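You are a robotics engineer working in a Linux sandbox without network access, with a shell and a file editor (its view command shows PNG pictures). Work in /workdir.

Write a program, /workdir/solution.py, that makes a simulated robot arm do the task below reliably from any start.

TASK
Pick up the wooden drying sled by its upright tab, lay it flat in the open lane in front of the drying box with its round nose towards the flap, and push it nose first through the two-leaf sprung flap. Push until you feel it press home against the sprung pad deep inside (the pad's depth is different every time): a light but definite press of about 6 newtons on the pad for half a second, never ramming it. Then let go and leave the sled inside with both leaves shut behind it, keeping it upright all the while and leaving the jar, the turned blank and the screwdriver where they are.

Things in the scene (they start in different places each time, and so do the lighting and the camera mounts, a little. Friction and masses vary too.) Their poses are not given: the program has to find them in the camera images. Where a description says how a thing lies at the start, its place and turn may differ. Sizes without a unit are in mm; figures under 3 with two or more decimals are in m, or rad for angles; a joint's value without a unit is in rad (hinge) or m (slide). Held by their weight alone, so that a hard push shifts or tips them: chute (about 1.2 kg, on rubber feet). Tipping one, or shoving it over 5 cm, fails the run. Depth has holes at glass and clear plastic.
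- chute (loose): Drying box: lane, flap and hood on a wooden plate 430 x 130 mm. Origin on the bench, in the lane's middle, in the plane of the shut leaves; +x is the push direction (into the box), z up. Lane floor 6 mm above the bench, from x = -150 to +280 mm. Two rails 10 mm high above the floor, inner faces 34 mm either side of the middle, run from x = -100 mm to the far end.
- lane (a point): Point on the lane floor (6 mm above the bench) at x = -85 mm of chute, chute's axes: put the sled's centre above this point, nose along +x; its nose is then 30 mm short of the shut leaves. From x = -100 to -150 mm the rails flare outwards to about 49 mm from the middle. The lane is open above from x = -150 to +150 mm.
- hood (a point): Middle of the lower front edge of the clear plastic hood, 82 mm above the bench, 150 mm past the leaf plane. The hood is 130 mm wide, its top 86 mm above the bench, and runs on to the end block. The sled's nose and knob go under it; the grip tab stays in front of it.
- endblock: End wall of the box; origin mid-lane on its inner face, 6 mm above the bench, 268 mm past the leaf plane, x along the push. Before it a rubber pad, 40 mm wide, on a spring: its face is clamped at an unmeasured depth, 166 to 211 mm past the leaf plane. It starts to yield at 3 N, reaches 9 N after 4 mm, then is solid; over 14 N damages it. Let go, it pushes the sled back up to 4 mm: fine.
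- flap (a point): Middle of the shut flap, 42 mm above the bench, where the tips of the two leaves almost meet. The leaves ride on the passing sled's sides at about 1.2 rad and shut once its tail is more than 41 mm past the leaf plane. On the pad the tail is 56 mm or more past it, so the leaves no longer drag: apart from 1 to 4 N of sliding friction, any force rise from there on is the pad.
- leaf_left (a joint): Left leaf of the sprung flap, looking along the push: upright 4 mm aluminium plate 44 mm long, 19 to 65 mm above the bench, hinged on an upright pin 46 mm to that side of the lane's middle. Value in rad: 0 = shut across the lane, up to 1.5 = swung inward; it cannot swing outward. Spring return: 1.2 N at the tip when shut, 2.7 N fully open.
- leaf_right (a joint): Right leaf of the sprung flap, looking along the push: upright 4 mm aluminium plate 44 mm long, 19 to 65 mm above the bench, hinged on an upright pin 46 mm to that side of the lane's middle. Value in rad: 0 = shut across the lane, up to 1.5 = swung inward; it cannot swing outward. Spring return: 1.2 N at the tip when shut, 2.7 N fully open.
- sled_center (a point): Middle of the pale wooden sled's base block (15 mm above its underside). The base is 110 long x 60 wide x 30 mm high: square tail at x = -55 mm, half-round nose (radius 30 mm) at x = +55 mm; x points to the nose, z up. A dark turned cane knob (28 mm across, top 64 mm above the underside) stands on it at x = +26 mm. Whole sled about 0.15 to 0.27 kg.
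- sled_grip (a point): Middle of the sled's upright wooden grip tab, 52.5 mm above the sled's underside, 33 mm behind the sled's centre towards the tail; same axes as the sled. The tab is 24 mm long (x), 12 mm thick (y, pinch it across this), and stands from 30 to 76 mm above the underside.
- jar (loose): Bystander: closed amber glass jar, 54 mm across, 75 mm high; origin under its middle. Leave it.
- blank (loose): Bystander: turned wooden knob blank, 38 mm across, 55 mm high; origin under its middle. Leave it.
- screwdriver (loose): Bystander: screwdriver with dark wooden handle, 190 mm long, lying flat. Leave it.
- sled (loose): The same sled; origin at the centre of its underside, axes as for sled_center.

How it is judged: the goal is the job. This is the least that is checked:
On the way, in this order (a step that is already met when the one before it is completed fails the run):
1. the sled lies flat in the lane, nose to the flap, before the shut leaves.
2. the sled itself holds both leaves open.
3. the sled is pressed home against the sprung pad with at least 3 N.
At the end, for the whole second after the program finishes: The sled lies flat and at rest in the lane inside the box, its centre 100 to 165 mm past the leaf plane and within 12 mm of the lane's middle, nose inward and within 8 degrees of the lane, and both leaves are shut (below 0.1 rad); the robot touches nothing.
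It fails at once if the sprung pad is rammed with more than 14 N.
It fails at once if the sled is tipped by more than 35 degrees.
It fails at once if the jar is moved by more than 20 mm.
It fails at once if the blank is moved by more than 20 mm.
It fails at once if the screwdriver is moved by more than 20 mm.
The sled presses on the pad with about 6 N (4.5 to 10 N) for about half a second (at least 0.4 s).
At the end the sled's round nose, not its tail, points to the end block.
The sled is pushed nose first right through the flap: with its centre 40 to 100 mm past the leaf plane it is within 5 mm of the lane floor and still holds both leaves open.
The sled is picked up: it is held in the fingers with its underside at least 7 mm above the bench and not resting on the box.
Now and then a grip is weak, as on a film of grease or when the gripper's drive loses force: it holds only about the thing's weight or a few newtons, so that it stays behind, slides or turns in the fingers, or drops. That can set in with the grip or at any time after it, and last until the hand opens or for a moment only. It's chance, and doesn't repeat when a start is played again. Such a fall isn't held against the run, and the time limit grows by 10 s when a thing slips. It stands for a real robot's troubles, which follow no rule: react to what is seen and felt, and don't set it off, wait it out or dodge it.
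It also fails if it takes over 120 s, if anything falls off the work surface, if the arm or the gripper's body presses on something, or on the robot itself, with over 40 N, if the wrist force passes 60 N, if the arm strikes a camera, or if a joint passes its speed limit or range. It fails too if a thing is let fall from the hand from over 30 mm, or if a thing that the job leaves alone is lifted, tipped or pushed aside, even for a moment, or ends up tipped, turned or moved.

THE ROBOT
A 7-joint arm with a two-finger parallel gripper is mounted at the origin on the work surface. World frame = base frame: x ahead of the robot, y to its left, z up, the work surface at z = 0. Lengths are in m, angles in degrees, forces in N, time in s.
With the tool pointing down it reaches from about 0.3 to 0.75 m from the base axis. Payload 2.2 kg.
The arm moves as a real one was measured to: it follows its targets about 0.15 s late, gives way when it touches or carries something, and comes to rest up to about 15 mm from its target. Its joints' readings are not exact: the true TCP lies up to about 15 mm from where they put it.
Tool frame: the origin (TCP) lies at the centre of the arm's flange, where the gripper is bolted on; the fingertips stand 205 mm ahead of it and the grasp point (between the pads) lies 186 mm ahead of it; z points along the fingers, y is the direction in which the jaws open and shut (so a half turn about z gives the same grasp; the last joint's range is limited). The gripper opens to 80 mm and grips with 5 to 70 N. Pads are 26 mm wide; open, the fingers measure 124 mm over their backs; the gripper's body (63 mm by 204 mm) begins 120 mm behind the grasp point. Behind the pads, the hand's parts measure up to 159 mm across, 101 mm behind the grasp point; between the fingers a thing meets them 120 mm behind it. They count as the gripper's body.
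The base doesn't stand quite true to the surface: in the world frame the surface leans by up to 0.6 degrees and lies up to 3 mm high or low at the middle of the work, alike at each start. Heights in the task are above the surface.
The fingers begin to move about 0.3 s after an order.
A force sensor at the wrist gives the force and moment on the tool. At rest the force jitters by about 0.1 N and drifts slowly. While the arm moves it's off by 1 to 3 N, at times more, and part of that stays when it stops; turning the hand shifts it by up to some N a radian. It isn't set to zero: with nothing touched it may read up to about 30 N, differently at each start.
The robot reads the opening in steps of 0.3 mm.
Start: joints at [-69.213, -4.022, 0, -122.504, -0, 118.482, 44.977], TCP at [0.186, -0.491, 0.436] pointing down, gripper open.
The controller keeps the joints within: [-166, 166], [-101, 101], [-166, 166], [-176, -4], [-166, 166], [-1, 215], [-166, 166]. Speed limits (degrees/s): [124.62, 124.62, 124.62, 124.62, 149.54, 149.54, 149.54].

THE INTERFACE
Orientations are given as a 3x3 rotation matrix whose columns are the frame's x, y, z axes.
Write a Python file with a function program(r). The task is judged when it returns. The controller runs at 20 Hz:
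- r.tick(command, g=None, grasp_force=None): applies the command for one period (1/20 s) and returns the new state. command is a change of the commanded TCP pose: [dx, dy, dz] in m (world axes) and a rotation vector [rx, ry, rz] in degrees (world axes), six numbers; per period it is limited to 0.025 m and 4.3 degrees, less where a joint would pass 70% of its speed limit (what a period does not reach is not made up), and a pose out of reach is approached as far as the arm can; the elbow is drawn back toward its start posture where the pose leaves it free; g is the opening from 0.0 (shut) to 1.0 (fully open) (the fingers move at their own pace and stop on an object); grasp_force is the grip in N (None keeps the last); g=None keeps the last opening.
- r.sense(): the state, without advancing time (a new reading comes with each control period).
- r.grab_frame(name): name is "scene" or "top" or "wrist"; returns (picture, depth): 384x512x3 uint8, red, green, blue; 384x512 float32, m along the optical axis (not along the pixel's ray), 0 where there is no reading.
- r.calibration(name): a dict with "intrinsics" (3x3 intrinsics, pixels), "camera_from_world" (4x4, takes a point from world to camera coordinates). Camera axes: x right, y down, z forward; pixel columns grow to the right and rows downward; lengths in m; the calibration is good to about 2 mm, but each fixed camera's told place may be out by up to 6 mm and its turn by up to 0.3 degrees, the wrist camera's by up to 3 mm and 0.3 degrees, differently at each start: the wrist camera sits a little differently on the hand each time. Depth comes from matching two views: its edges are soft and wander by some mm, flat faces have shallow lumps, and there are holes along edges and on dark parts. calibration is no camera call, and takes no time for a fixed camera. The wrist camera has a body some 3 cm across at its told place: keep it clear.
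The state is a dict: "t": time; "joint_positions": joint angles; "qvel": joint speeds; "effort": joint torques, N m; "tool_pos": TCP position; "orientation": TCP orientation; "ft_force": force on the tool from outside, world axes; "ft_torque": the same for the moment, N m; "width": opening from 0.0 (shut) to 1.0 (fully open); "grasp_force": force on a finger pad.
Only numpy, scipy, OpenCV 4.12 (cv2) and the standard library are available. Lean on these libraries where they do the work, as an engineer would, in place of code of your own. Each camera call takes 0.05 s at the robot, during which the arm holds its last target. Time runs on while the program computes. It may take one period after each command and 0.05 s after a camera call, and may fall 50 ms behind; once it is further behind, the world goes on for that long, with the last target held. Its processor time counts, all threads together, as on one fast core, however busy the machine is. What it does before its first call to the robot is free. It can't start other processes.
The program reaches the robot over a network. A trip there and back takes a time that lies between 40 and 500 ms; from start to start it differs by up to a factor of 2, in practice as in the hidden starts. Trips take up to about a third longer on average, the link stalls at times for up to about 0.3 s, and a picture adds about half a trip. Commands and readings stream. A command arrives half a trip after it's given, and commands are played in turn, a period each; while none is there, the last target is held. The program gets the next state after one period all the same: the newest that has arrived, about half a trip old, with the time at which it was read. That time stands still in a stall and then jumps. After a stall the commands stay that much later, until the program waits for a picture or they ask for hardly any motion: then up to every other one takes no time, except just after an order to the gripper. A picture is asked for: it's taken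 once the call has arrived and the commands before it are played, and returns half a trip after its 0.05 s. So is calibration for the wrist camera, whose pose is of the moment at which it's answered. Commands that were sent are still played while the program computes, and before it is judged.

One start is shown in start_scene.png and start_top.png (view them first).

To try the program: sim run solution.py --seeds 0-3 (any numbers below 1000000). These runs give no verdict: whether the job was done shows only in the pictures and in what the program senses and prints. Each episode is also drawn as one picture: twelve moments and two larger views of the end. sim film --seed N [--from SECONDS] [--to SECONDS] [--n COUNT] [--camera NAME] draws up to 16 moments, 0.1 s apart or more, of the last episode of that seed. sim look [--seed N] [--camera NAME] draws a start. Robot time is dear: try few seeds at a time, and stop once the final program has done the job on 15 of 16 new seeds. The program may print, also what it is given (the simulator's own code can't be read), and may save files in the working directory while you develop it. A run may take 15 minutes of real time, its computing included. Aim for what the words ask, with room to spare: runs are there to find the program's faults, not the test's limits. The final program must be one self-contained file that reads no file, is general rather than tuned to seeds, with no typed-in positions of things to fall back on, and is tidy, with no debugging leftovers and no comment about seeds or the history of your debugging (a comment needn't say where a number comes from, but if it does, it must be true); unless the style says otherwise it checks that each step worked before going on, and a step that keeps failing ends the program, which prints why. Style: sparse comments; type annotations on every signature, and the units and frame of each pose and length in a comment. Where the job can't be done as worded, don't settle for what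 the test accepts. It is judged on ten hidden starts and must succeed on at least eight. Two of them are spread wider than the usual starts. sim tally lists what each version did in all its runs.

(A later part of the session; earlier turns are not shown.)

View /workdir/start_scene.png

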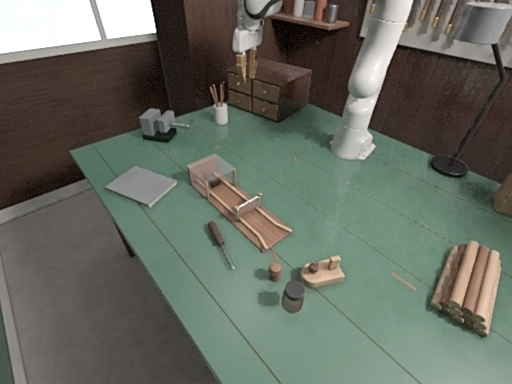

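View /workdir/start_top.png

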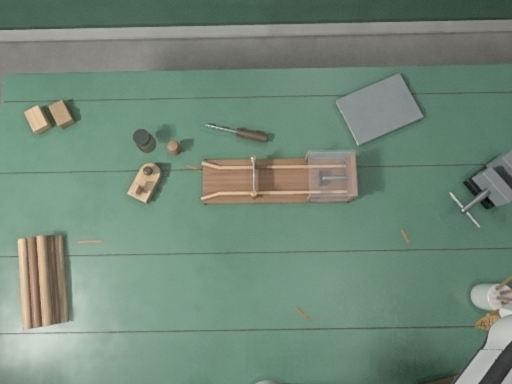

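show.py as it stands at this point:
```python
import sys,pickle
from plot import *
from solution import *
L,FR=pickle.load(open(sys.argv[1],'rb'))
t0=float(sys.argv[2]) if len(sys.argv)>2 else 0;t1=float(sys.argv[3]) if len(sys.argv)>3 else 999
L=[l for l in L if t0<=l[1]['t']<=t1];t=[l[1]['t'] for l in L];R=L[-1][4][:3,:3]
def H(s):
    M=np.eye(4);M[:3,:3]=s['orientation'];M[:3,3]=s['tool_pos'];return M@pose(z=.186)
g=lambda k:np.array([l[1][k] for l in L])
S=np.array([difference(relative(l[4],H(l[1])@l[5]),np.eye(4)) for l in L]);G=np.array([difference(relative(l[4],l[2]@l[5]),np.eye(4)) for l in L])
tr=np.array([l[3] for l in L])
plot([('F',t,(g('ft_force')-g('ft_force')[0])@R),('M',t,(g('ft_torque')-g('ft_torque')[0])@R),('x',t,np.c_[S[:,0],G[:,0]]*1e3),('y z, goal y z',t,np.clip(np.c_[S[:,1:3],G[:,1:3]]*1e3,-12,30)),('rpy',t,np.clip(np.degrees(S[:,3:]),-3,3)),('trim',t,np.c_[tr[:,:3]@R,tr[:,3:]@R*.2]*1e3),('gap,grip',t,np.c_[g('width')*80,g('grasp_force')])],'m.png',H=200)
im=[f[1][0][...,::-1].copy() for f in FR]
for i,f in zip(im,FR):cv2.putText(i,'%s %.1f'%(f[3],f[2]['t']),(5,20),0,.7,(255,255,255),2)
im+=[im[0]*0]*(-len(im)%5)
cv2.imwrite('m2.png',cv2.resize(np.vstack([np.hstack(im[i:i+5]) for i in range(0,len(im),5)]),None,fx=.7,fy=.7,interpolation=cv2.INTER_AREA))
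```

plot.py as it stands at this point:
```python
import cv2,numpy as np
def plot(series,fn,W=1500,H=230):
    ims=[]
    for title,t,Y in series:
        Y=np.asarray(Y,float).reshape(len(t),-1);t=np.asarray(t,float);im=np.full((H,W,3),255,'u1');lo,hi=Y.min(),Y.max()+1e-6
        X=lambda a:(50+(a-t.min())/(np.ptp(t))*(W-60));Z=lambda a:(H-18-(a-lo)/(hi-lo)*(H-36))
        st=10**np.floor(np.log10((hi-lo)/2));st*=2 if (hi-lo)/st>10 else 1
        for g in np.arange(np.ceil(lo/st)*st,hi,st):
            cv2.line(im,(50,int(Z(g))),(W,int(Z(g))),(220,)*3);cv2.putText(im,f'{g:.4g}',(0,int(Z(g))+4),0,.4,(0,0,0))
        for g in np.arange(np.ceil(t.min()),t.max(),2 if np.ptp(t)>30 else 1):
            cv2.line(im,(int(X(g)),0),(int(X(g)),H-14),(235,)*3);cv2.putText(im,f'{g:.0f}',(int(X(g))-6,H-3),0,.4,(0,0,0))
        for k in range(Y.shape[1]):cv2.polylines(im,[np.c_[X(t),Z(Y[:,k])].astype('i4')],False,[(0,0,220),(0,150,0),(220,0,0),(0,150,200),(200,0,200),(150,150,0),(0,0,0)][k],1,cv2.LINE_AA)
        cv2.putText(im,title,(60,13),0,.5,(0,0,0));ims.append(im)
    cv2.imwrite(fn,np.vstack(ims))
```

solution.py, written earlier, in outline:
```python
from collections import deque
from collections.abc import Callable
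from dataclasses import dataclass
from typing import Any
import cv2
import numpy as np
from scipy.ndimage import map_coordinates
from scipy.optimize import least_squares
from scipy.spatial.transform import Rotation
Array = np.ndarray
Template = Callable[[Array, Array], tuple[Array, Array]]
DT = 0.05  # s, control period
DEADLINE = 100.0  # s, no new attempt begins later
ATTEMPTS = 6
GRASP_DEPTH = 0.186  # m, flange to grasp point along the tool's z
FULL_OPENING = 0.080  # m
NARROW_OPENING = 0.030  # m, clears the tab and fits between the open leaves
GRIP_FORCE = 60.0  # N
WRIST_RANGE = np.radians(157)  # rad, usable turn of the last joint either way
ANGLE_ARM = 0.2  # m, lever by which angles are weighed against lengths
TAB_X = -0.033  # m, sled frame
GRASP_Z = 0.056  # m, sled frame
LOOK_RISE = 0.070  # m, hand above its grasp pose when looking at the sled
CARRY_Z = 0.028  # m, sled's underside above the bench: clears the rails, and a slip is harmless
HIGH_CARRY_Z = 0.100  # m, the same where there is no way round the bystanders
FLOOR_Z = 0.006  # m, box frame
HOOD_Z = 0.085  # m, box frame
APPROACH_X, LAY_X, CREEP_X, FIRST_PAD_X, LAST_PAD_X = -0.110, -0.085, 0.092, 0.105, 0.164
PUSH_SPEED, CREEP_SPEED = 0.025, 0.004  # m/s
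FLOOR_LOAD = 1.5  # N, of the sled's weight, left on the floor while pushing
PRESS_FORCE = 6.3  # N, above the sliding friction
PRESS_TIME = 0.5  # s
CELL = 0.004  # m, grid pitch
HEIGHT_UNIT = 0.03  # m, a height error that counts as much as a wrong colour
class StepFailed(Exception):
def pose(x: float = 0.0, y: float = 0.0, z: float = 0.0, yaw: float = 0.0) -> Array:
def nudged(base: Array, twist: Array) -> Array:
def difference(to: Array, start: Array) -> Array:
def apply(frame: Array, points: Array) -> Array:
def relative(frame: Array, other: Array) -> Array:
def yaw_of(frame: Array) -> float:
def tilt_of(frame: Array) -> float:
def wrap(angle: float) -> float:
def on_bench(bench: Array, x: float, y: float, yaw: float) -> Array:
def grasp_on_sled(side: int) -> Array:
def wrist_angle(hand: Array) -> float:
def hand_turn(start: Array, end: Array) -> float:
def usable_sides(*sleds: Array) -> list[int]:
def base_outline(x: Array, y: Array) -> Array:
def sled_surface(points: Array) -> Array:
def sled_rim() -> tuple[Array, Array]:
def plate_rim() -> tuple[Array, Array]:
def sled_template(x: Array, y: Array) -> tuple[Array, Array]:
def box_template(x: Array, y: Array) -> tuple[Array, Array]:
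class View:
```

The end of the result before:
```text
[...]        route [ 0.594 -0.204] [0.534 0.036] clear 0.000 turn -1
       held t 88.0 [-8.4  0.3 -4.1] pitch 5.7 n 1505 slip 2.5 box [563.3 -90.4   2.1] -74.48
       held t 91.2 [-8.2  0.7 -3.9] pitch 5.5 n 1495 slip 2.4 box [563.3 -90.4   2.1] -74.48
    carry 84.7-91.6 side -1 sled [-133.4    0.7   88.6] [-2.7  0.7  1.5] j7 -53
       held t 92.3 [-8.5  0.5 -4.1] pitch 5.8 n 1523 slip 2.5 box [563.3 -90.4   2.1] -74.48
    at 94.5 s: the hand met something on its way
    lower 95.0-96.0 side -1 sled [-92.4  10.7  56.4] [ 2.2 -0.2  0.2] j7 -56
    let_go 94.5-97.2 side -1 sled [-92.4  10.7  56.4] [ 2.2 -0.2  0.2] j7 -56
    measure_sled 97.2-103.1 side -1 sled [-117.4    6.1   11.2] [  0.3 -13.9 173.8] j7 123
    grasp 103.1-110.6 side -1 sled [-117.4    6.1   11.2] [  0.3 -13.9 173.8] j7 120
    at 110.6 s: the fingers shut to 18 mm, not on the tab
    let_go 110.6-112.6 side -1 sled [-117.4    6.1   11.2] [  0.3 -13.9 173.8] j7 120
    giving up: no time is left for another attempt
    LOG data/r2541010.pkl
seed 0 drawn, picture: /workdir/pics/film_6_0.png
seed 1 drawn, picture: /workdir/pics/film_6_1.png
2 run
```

```bash
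cd /workdir; python3 show.py data/r2541010.pkl 9 76
```

View /workdir/m.png

View /workdir/m2.png

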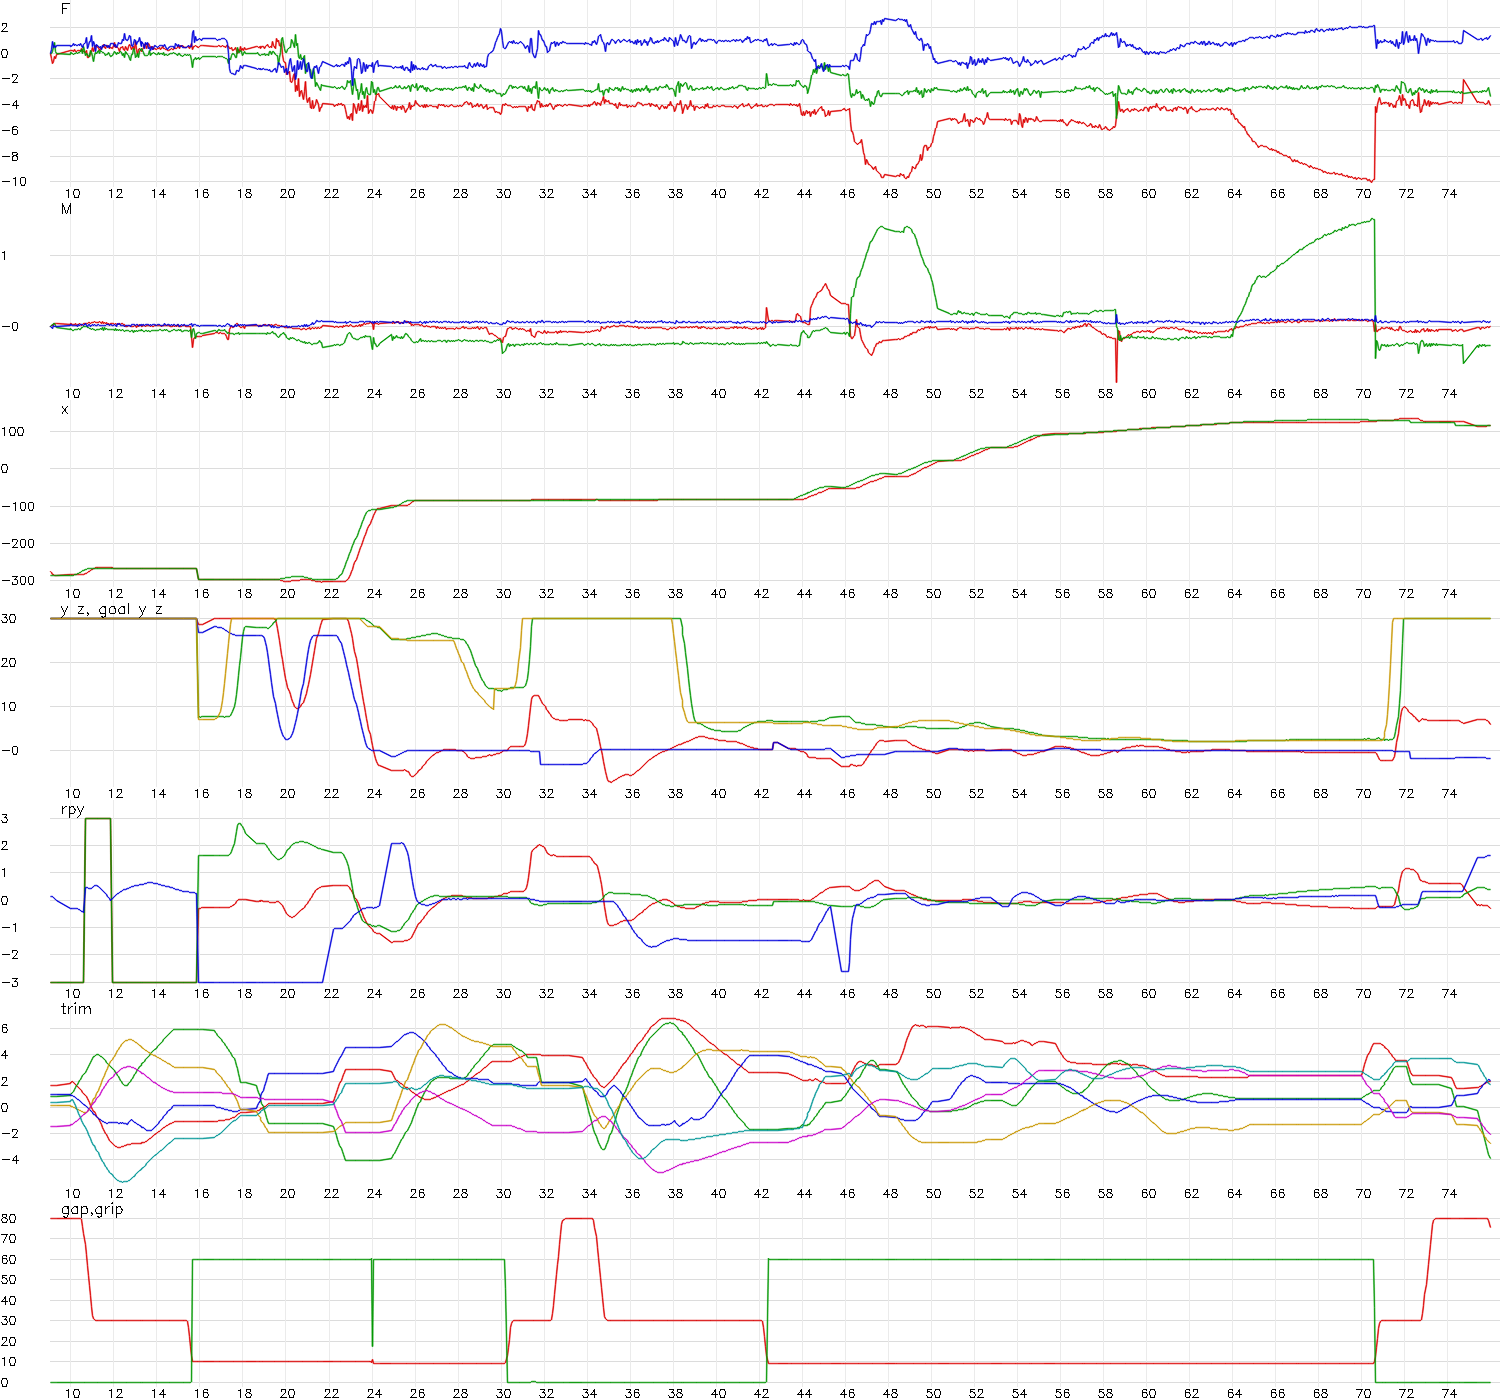

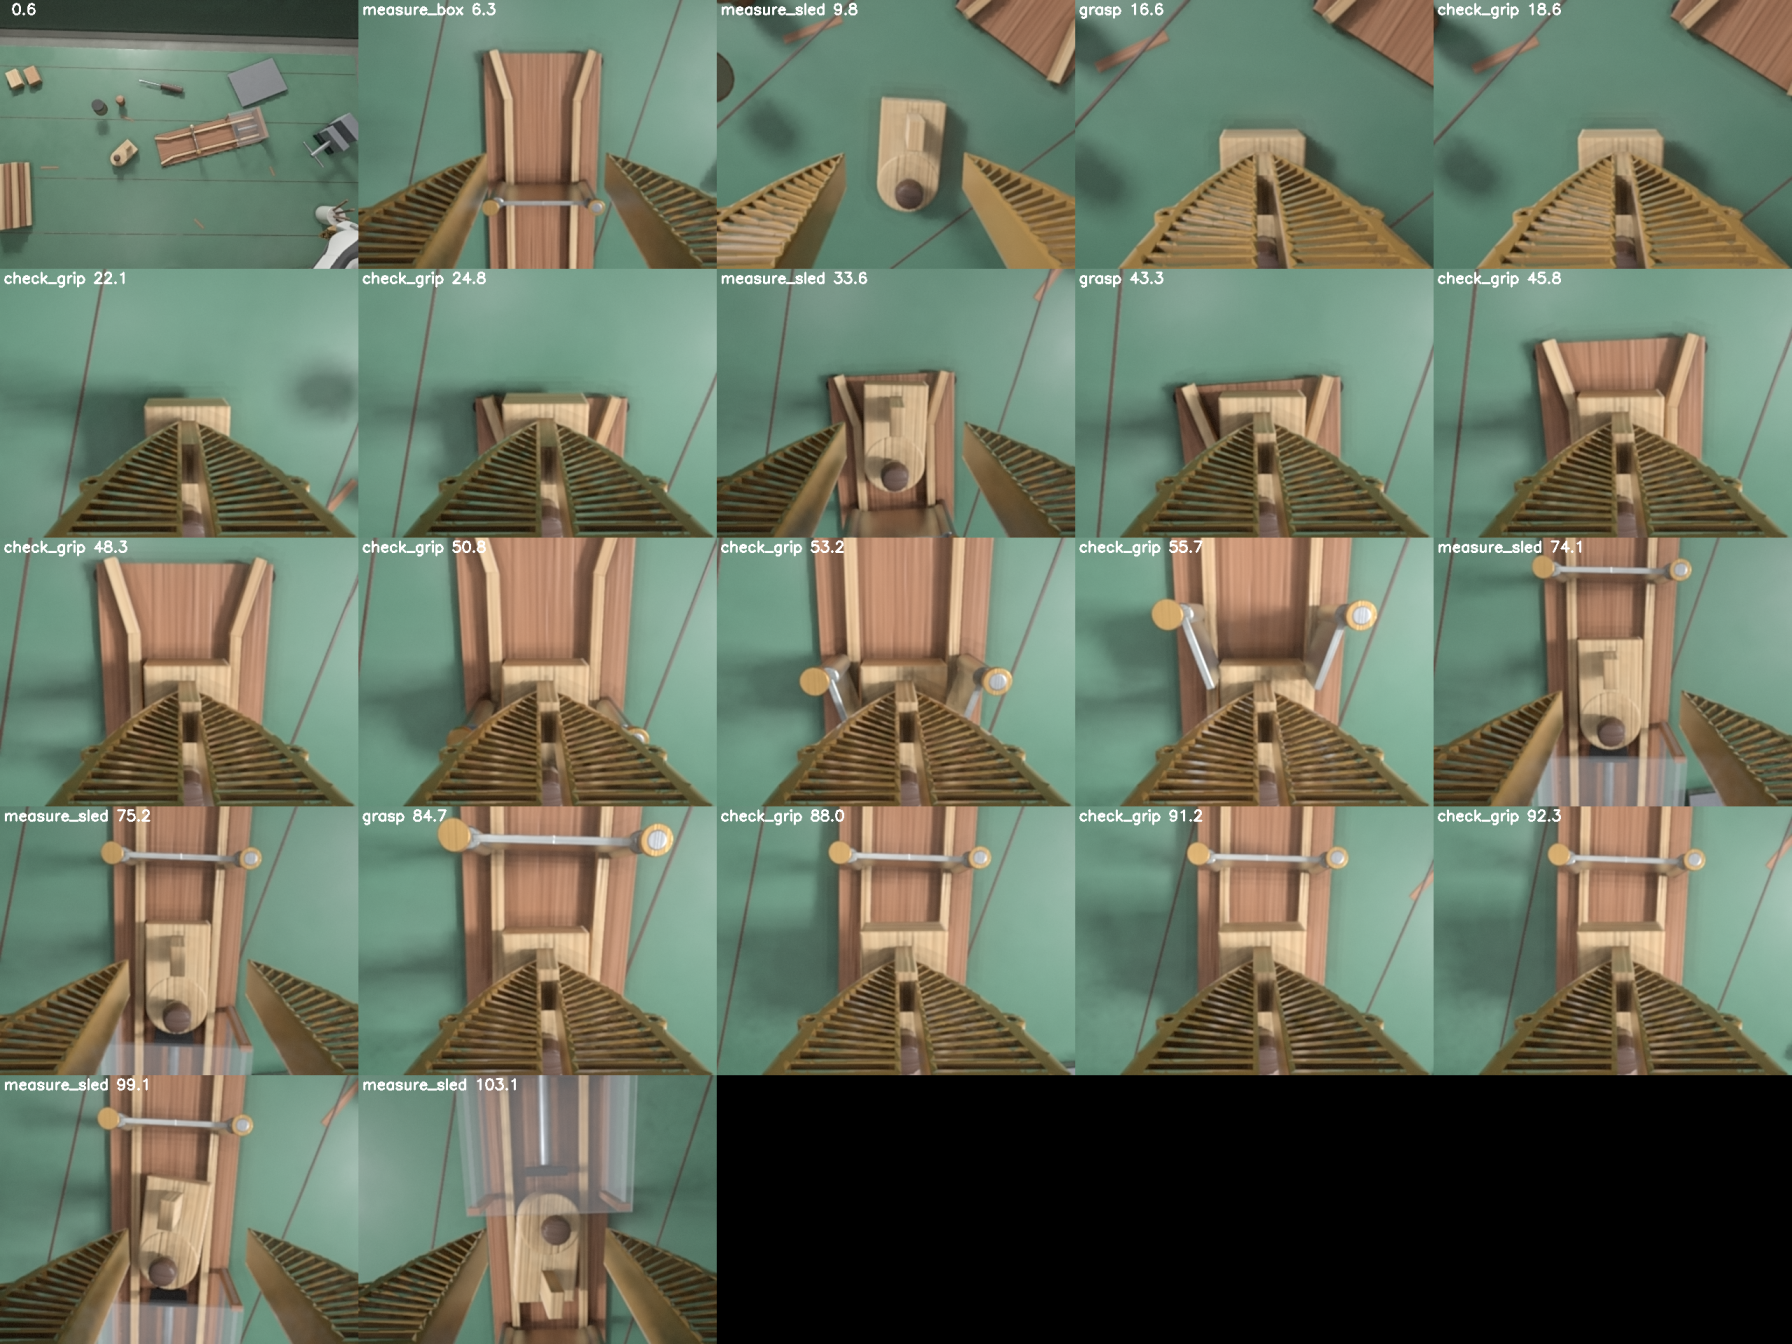

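```bash
cd /workdir; python3 show.py data/r2540335.pkl 9 86
```

View /workdir/m.png

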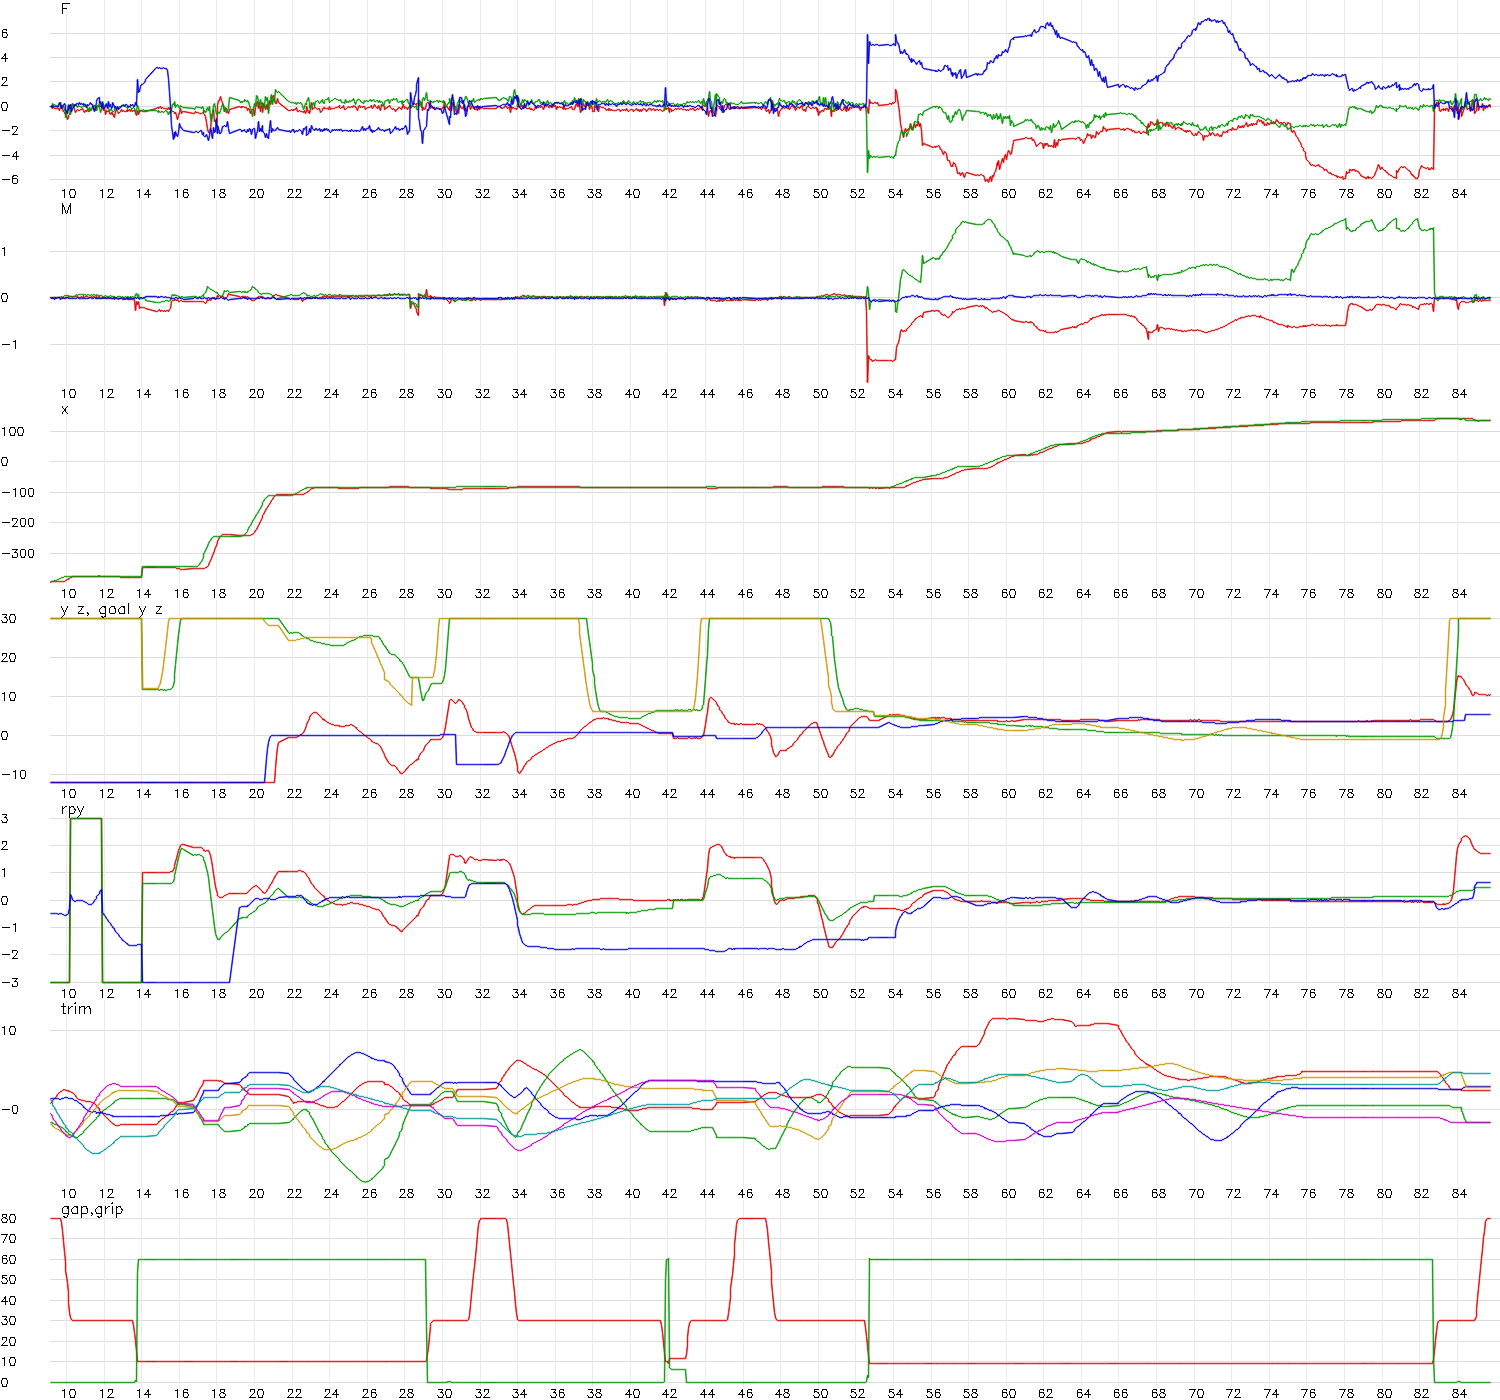

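```bash
cd /workdir; cat > kin.py <<'E'
import numpy as np
from solution import *
DH=[(0,.333,0),(0,0,-1),(0,.316,1),(.0825,0,1),(-.0825,.384,-1),(0,0,1),(.088,.107,1)]
def fk(q):
    T=np.eye(4);Z=[];O=[]
    for (a,d,al),x in zip(DH,q):
        c,s=np.cos(al*np.pi/2),np.sin(al*np.pi/2)
        T=T@np.array([[1,0,0,a],[0,c,-s,0],[0,s,c,0],[0,0,0,1]])@pose(0,0,d,x);Z.append(T[:3,2]);O.append(T[:3,3])
    Z=np.array(Z);return T@pose(yaw=-np.pi/4),np.r_[np.cross(Z,T[:3,3]-O).T,Z.T]
def H(s):
    M=np.eye(4);M[:3,:3]=s['orientation'];M[:3,3]=s['tool_pos'];return M
E
cat > a.py <<'E'
from kin import *;from plot import *;import pickle
np.set_printoptions(precision=2,suppress=True)
L,FR=pickle.load(open('data/r2540335.pkl','rb'))
for l in L[::300]:print(difference(fk(np.radians(l[1]['joint_positions']))[0],H(l[1]))*1e3)
for f in FR:
    if f[0]!='wrist':continue
    s=f[2];mount,K,held,box=f[4];h=H(s)@pose(z=.186);v=View(f[1],K,h@mount);v.hide_fingers(h,s['width']*.08)
    P=apply(np.linalg.inv(box),v.cloud(1));lf=P[(abs(P[:,0])<.03)&(abs(P[:,1])<.03)&(P[:,2]>.052)&(P[:,2]<.07)]
    b,ok=fit_box(v,box)
    print(f[3],round(s['t'],1),len(lf),np.median(lf,0)*1e3 if len(lf) else '',ok,b[:3,3]*1e3,np.degrees(yaw_of(b)).round(2),v.bench()*1e3)
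L=[l for l in L if 8<l[1]['t']<66];t=[l[1]['t'] for l in L];q=np.array([l[1]['joint_positions'] for l in L]);E=[];N=[]
for i,l in enumerate(L):
    p=L[max(i-9,0)];c=nudged(p[2],p[3])@pose(z=-.186);J=fk(np.radians(q[i]))[1];E.append(np.linalg.pinv(J)@difference(c,H(l[1])))
    n=np.linalg.svd(J)[2][-1];N.append(n*np.sign(n[0]))
E=np.degrees(E);N=np.array(N);print(N[::200]);dq=np.diff(q,axis=0,prepend=q[:1])
plot([('q 1 3 5',t,(q-np.median(q,0))[:,[0,2,4]].clip(-6,6)),('e 1 3 5 7',t,E[:,[0,2,4,6]].clip(-1.5,1.5)),('v 1 3 5 7',t,np.tanh(dq[:,[0,2,4,6]]*20)),('null',t,np.cumsum((N*dq).sum(1))),('e 2 4 6',t,E[:,[1,3,5]].clip(-1.5,1.5)),('v 2 4 6',t,np.tanh(dq[:,[1,3,5]]*20))],'m.png',W=1900)
E
python3 a.py
```

View /workdir/m.png

View /workdir/m2.png

```text
[-0.   0.   0.   0.  -0.   0.4]
[ 0.   -0.    0.   -0.    0.01  0.4 ]
[ 0.   -0.    0.    0.    0.01  0.4 ]
[ 0.   -0.    0.    0.01  0.01  0.4 ]
[-0.   -0.   -0.    0.    0.01  0.4 ]
[-0.   -0.    0.   -0.01  0.01  0.4 ]
[ 0.  -0.  -0.   0.  -0.   0.4]
measure_box 6.1 804 [ 9.97 -2.05 59.92] True [620.7  -52.68   1.38] -107.18 [ -4.45 -26.45   0.82]
measure_sled 8.9 0  False [620.96 -52.3   -0.56] -107.29 [ 12.86 -22.29   0.53]
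grasp 14.7 0  False [620.96 -52.3   -0.56] -107.29 [  8.17 -15.82   1.64]
check_grip 16.7 0  False [620.96 -52.3   -0.56] -107.29 [  8.39 -15.79   1.62]
check_grip 19.1 0  False [620.96 -52.3   -0.56] -107.29 [  5.15 -16.56   2.11]
check_grip 21.7 0  False [620.96 -52.3   -0.56] -107.29 [ -1.5  -20.12   2.39]
measure_sled 32.7 1516 [-3.6  -1.19 60.65] True [620.97 -48.56   2.44] -107.35 [ -2.49 -21.23   2.33]
measure_sled 46.5 1143 [-4.19  3.08 58.94] True [620.97 -48.32   2.43] -107.28 [ -2.49 -21.15   2.32]
grasp 53.7 0  True [622.56 -46.84   2.4 ] -107.56 [ -2.05 -20.84   2.04]
check_grip 56.1 1 [-27.19  13.75  58.73] True [622.09 -47.17   2.41] -107.54 [ -3.77 -19.96   2.45]
check_grip 58.4 408 [-4.44  9.85 64.55] True [621.76 -47.64   2.42] -107.5 [ -4.9  -20.04   2.41]
check_grip 60.9 0  False [621.36 -47.51   2.42] -107.47 [ -6.36 -19.72   2.27]
check_grip 63.4 0  False [621.21 -47.46   2.42] -107.18 [ -7.75 -19.39   2.23]
check_grip 65.9 0  False [620.87 -47.36   2.41] -107.19 [ -8.76 -19.12   2.04]
measure_sled 86.2 806 [10.56  0.4  58.43] False [621.48 -47.55   2.42] -107.45 [-10.61 -19.97   1.96]
grasp 96.0 2086 [ 8.21  0.18 59.24] False [621.16 -47.45   2.42] -106.88 [ -9.85 -18.82   1.9 ]
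check_grip 99.3 633 [20.39  1.69 63.49] False [617.36 -46.27   2.4 ] -106.66 [ -9.79 -21.5    1.61]
check_grip 102.6 0  False [620.87 -47.36   2.41] -107.19 [  0.21 -24.21   1.85]
check_grip 103.7 0  False [620.87 -47.36   2.41] -107.19 [ -2.23 -23.67   2.75]
[[ 0.58 -0.07 -0.68 -0.01  0.39  0.03 -0.23]
 [ 0.6   0.   -0.65 -0.    0.4   0.01 -0.25]
 [ 0.59  0.01 -0.66 -0.    0.4   0.   -0.25]
 [ 0.57  0.01 -0.63 -0.    0.45  0.   -0.28]
 [ 0.56  0.   -0.63 -0.    0.46  0.   -0.28]
 [ 0.6   0.01 -0.63 -0.    0.41  0.   -0.27]]
```

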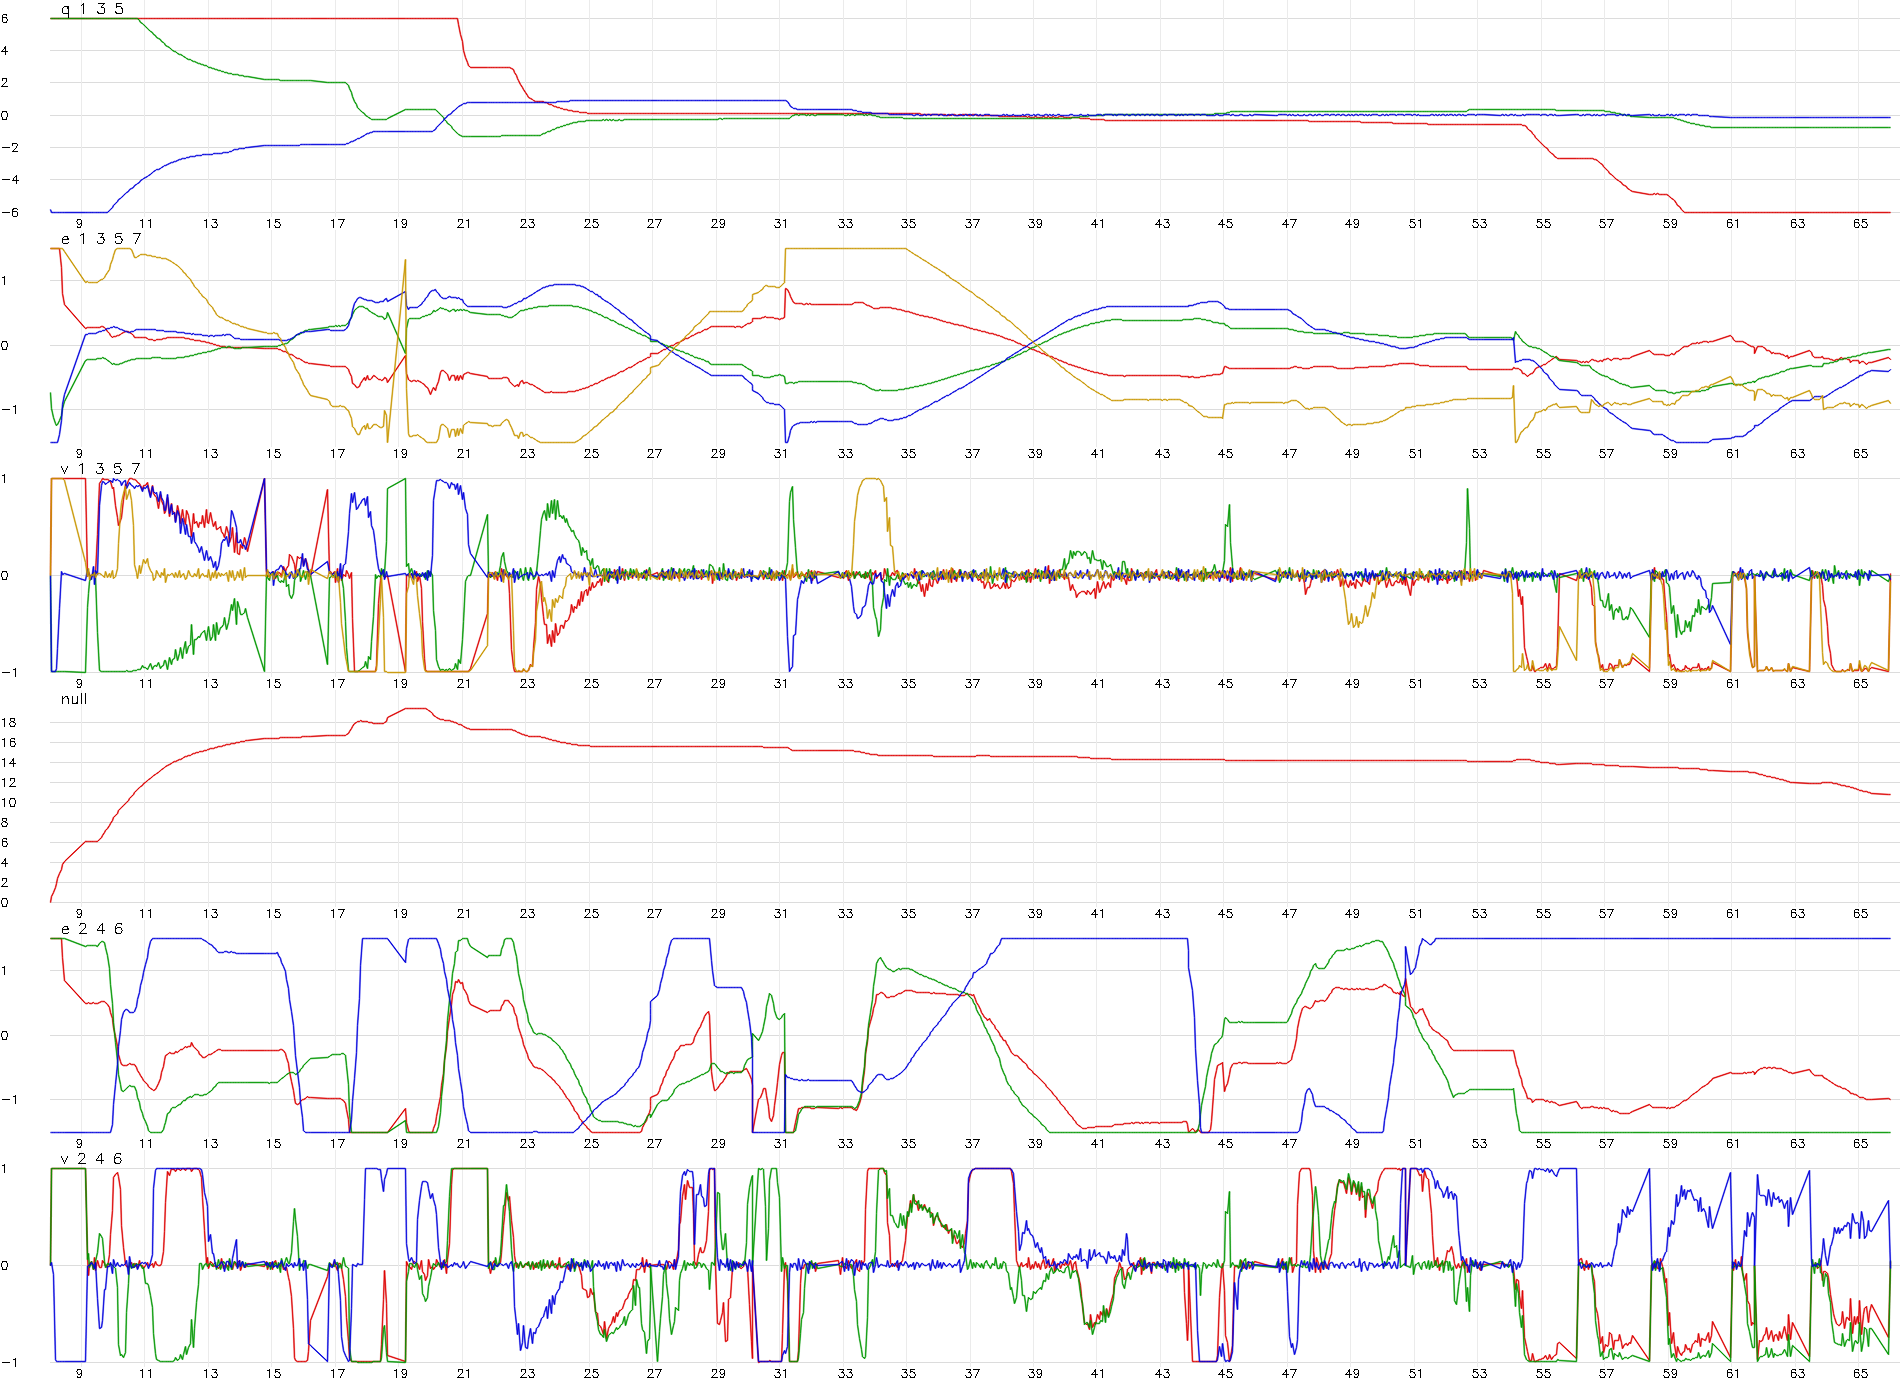

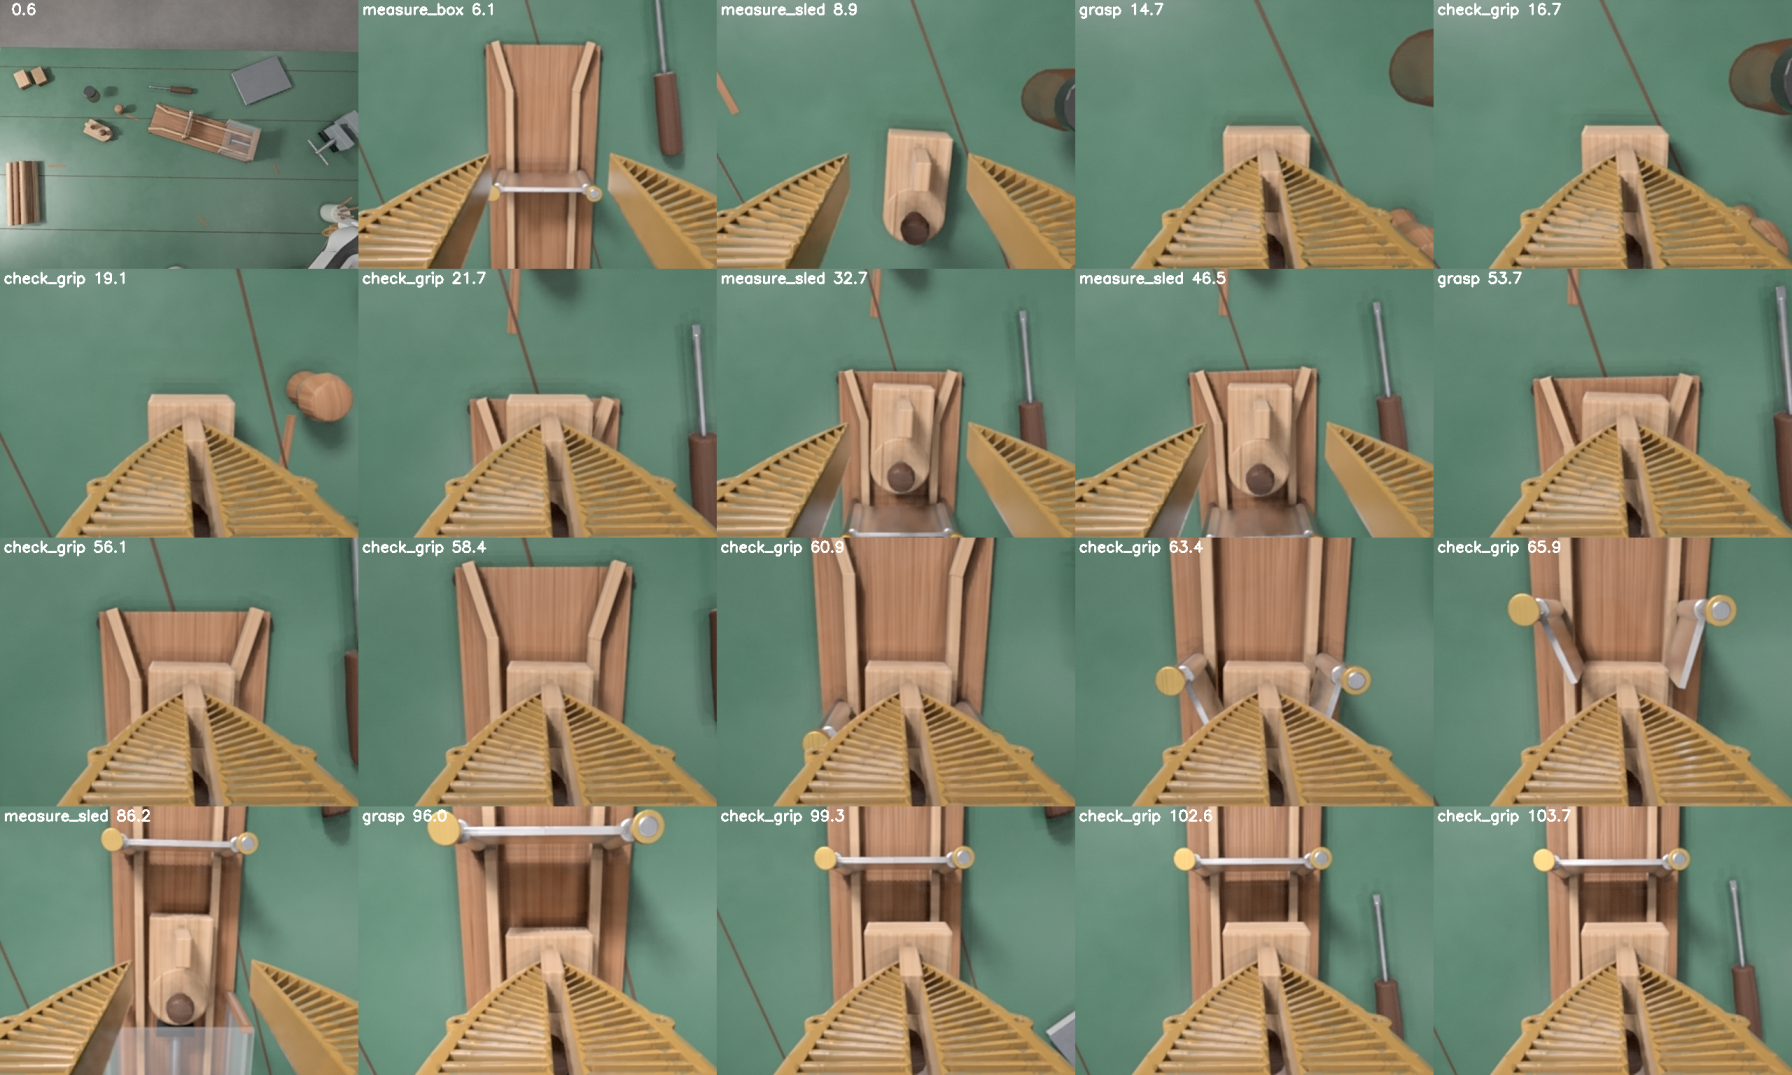

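```bash
cd /workdir; cat > a.py <<'E'
from kin import *;from plot import *;import pickle
np.set_printoptions(precision=2,suppress=True)
S=[]
for fn,t0,z,(a,b) in (('r2540335',74,(83.2,84),(73,84)),('r2541010',0,(71,72),(62,72))):
    L,FR=pickle.load(open(f'data/{fn}.pkl','rb'));t=np.array([l[1]['t'] for l in L]);R=L[-1][4][:3,:3]
    g=lambda k:np.array([l[1][k] for l in L])
    m=(t>z[0])&(t<z[1]);F=(g('ft_force')-g('ft_force')[m].mean(0))@R;M=(g('ft_torque')-g('ft_torque')[m].mean(0))@R
    n=np.linalg.norm(F,axis=1);k=np.argsort(-n)[:5];print(t[k],n[k])
    Fe=[]
    for l in L:
        J=fk(np.radians(l[1]['joint_positions']))[1];Fe.append(np.linalg.pinv(J.T)@l[1]['effort'])
    Fe=np.array(Fe);Fe=(Fe[:,:3]-Fe[m,:3].mean(0))@R
    x=np.array([relative(l[4],H(l[1])@pose(z=.186)@l[5])[0,3] for l in L])*1e3
    m=(t>a)&(t<b);S+=[('F, My/.227, effortFx',t[m],np.c_[F[m],-M[m,1]/.227,-Fe[m,0]]),('x',t[m],x[m])]
    m=t>96 if t0 else t>84;S+=[('F',t[m],F[m])]
plot(S,'m.png')
E
python3 a.py; sim tally
```

View /workdir/m.png

```text
[ 98.28 100.48 101.09 101.54 103.18] [14.71 14.69 14.61 14.48 14.44]
[90.16 89.27 91.78 90.12 89.17] [14.48 14.33 14.06 14.05 14.01]
version 1, probe.py: 2 runs, on seeds 0-1; peak wrist force 0 N, highest fall 0 mm, largest shift of a thing to be left alone 0 mm
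version 2, probe2.py: 2 runs, on seeds 0-1; peak wrist force 2 N, highest fall 0 mm, largest shift of a thing to be left alone 0 mm
version 3, dev.py: 2 runs, on seeds 0-1; peak wrist force 15 N, highest fall 26 mm, largest shift of a thing to be left alone 120 mm
The program as it stands hasn't run.
```

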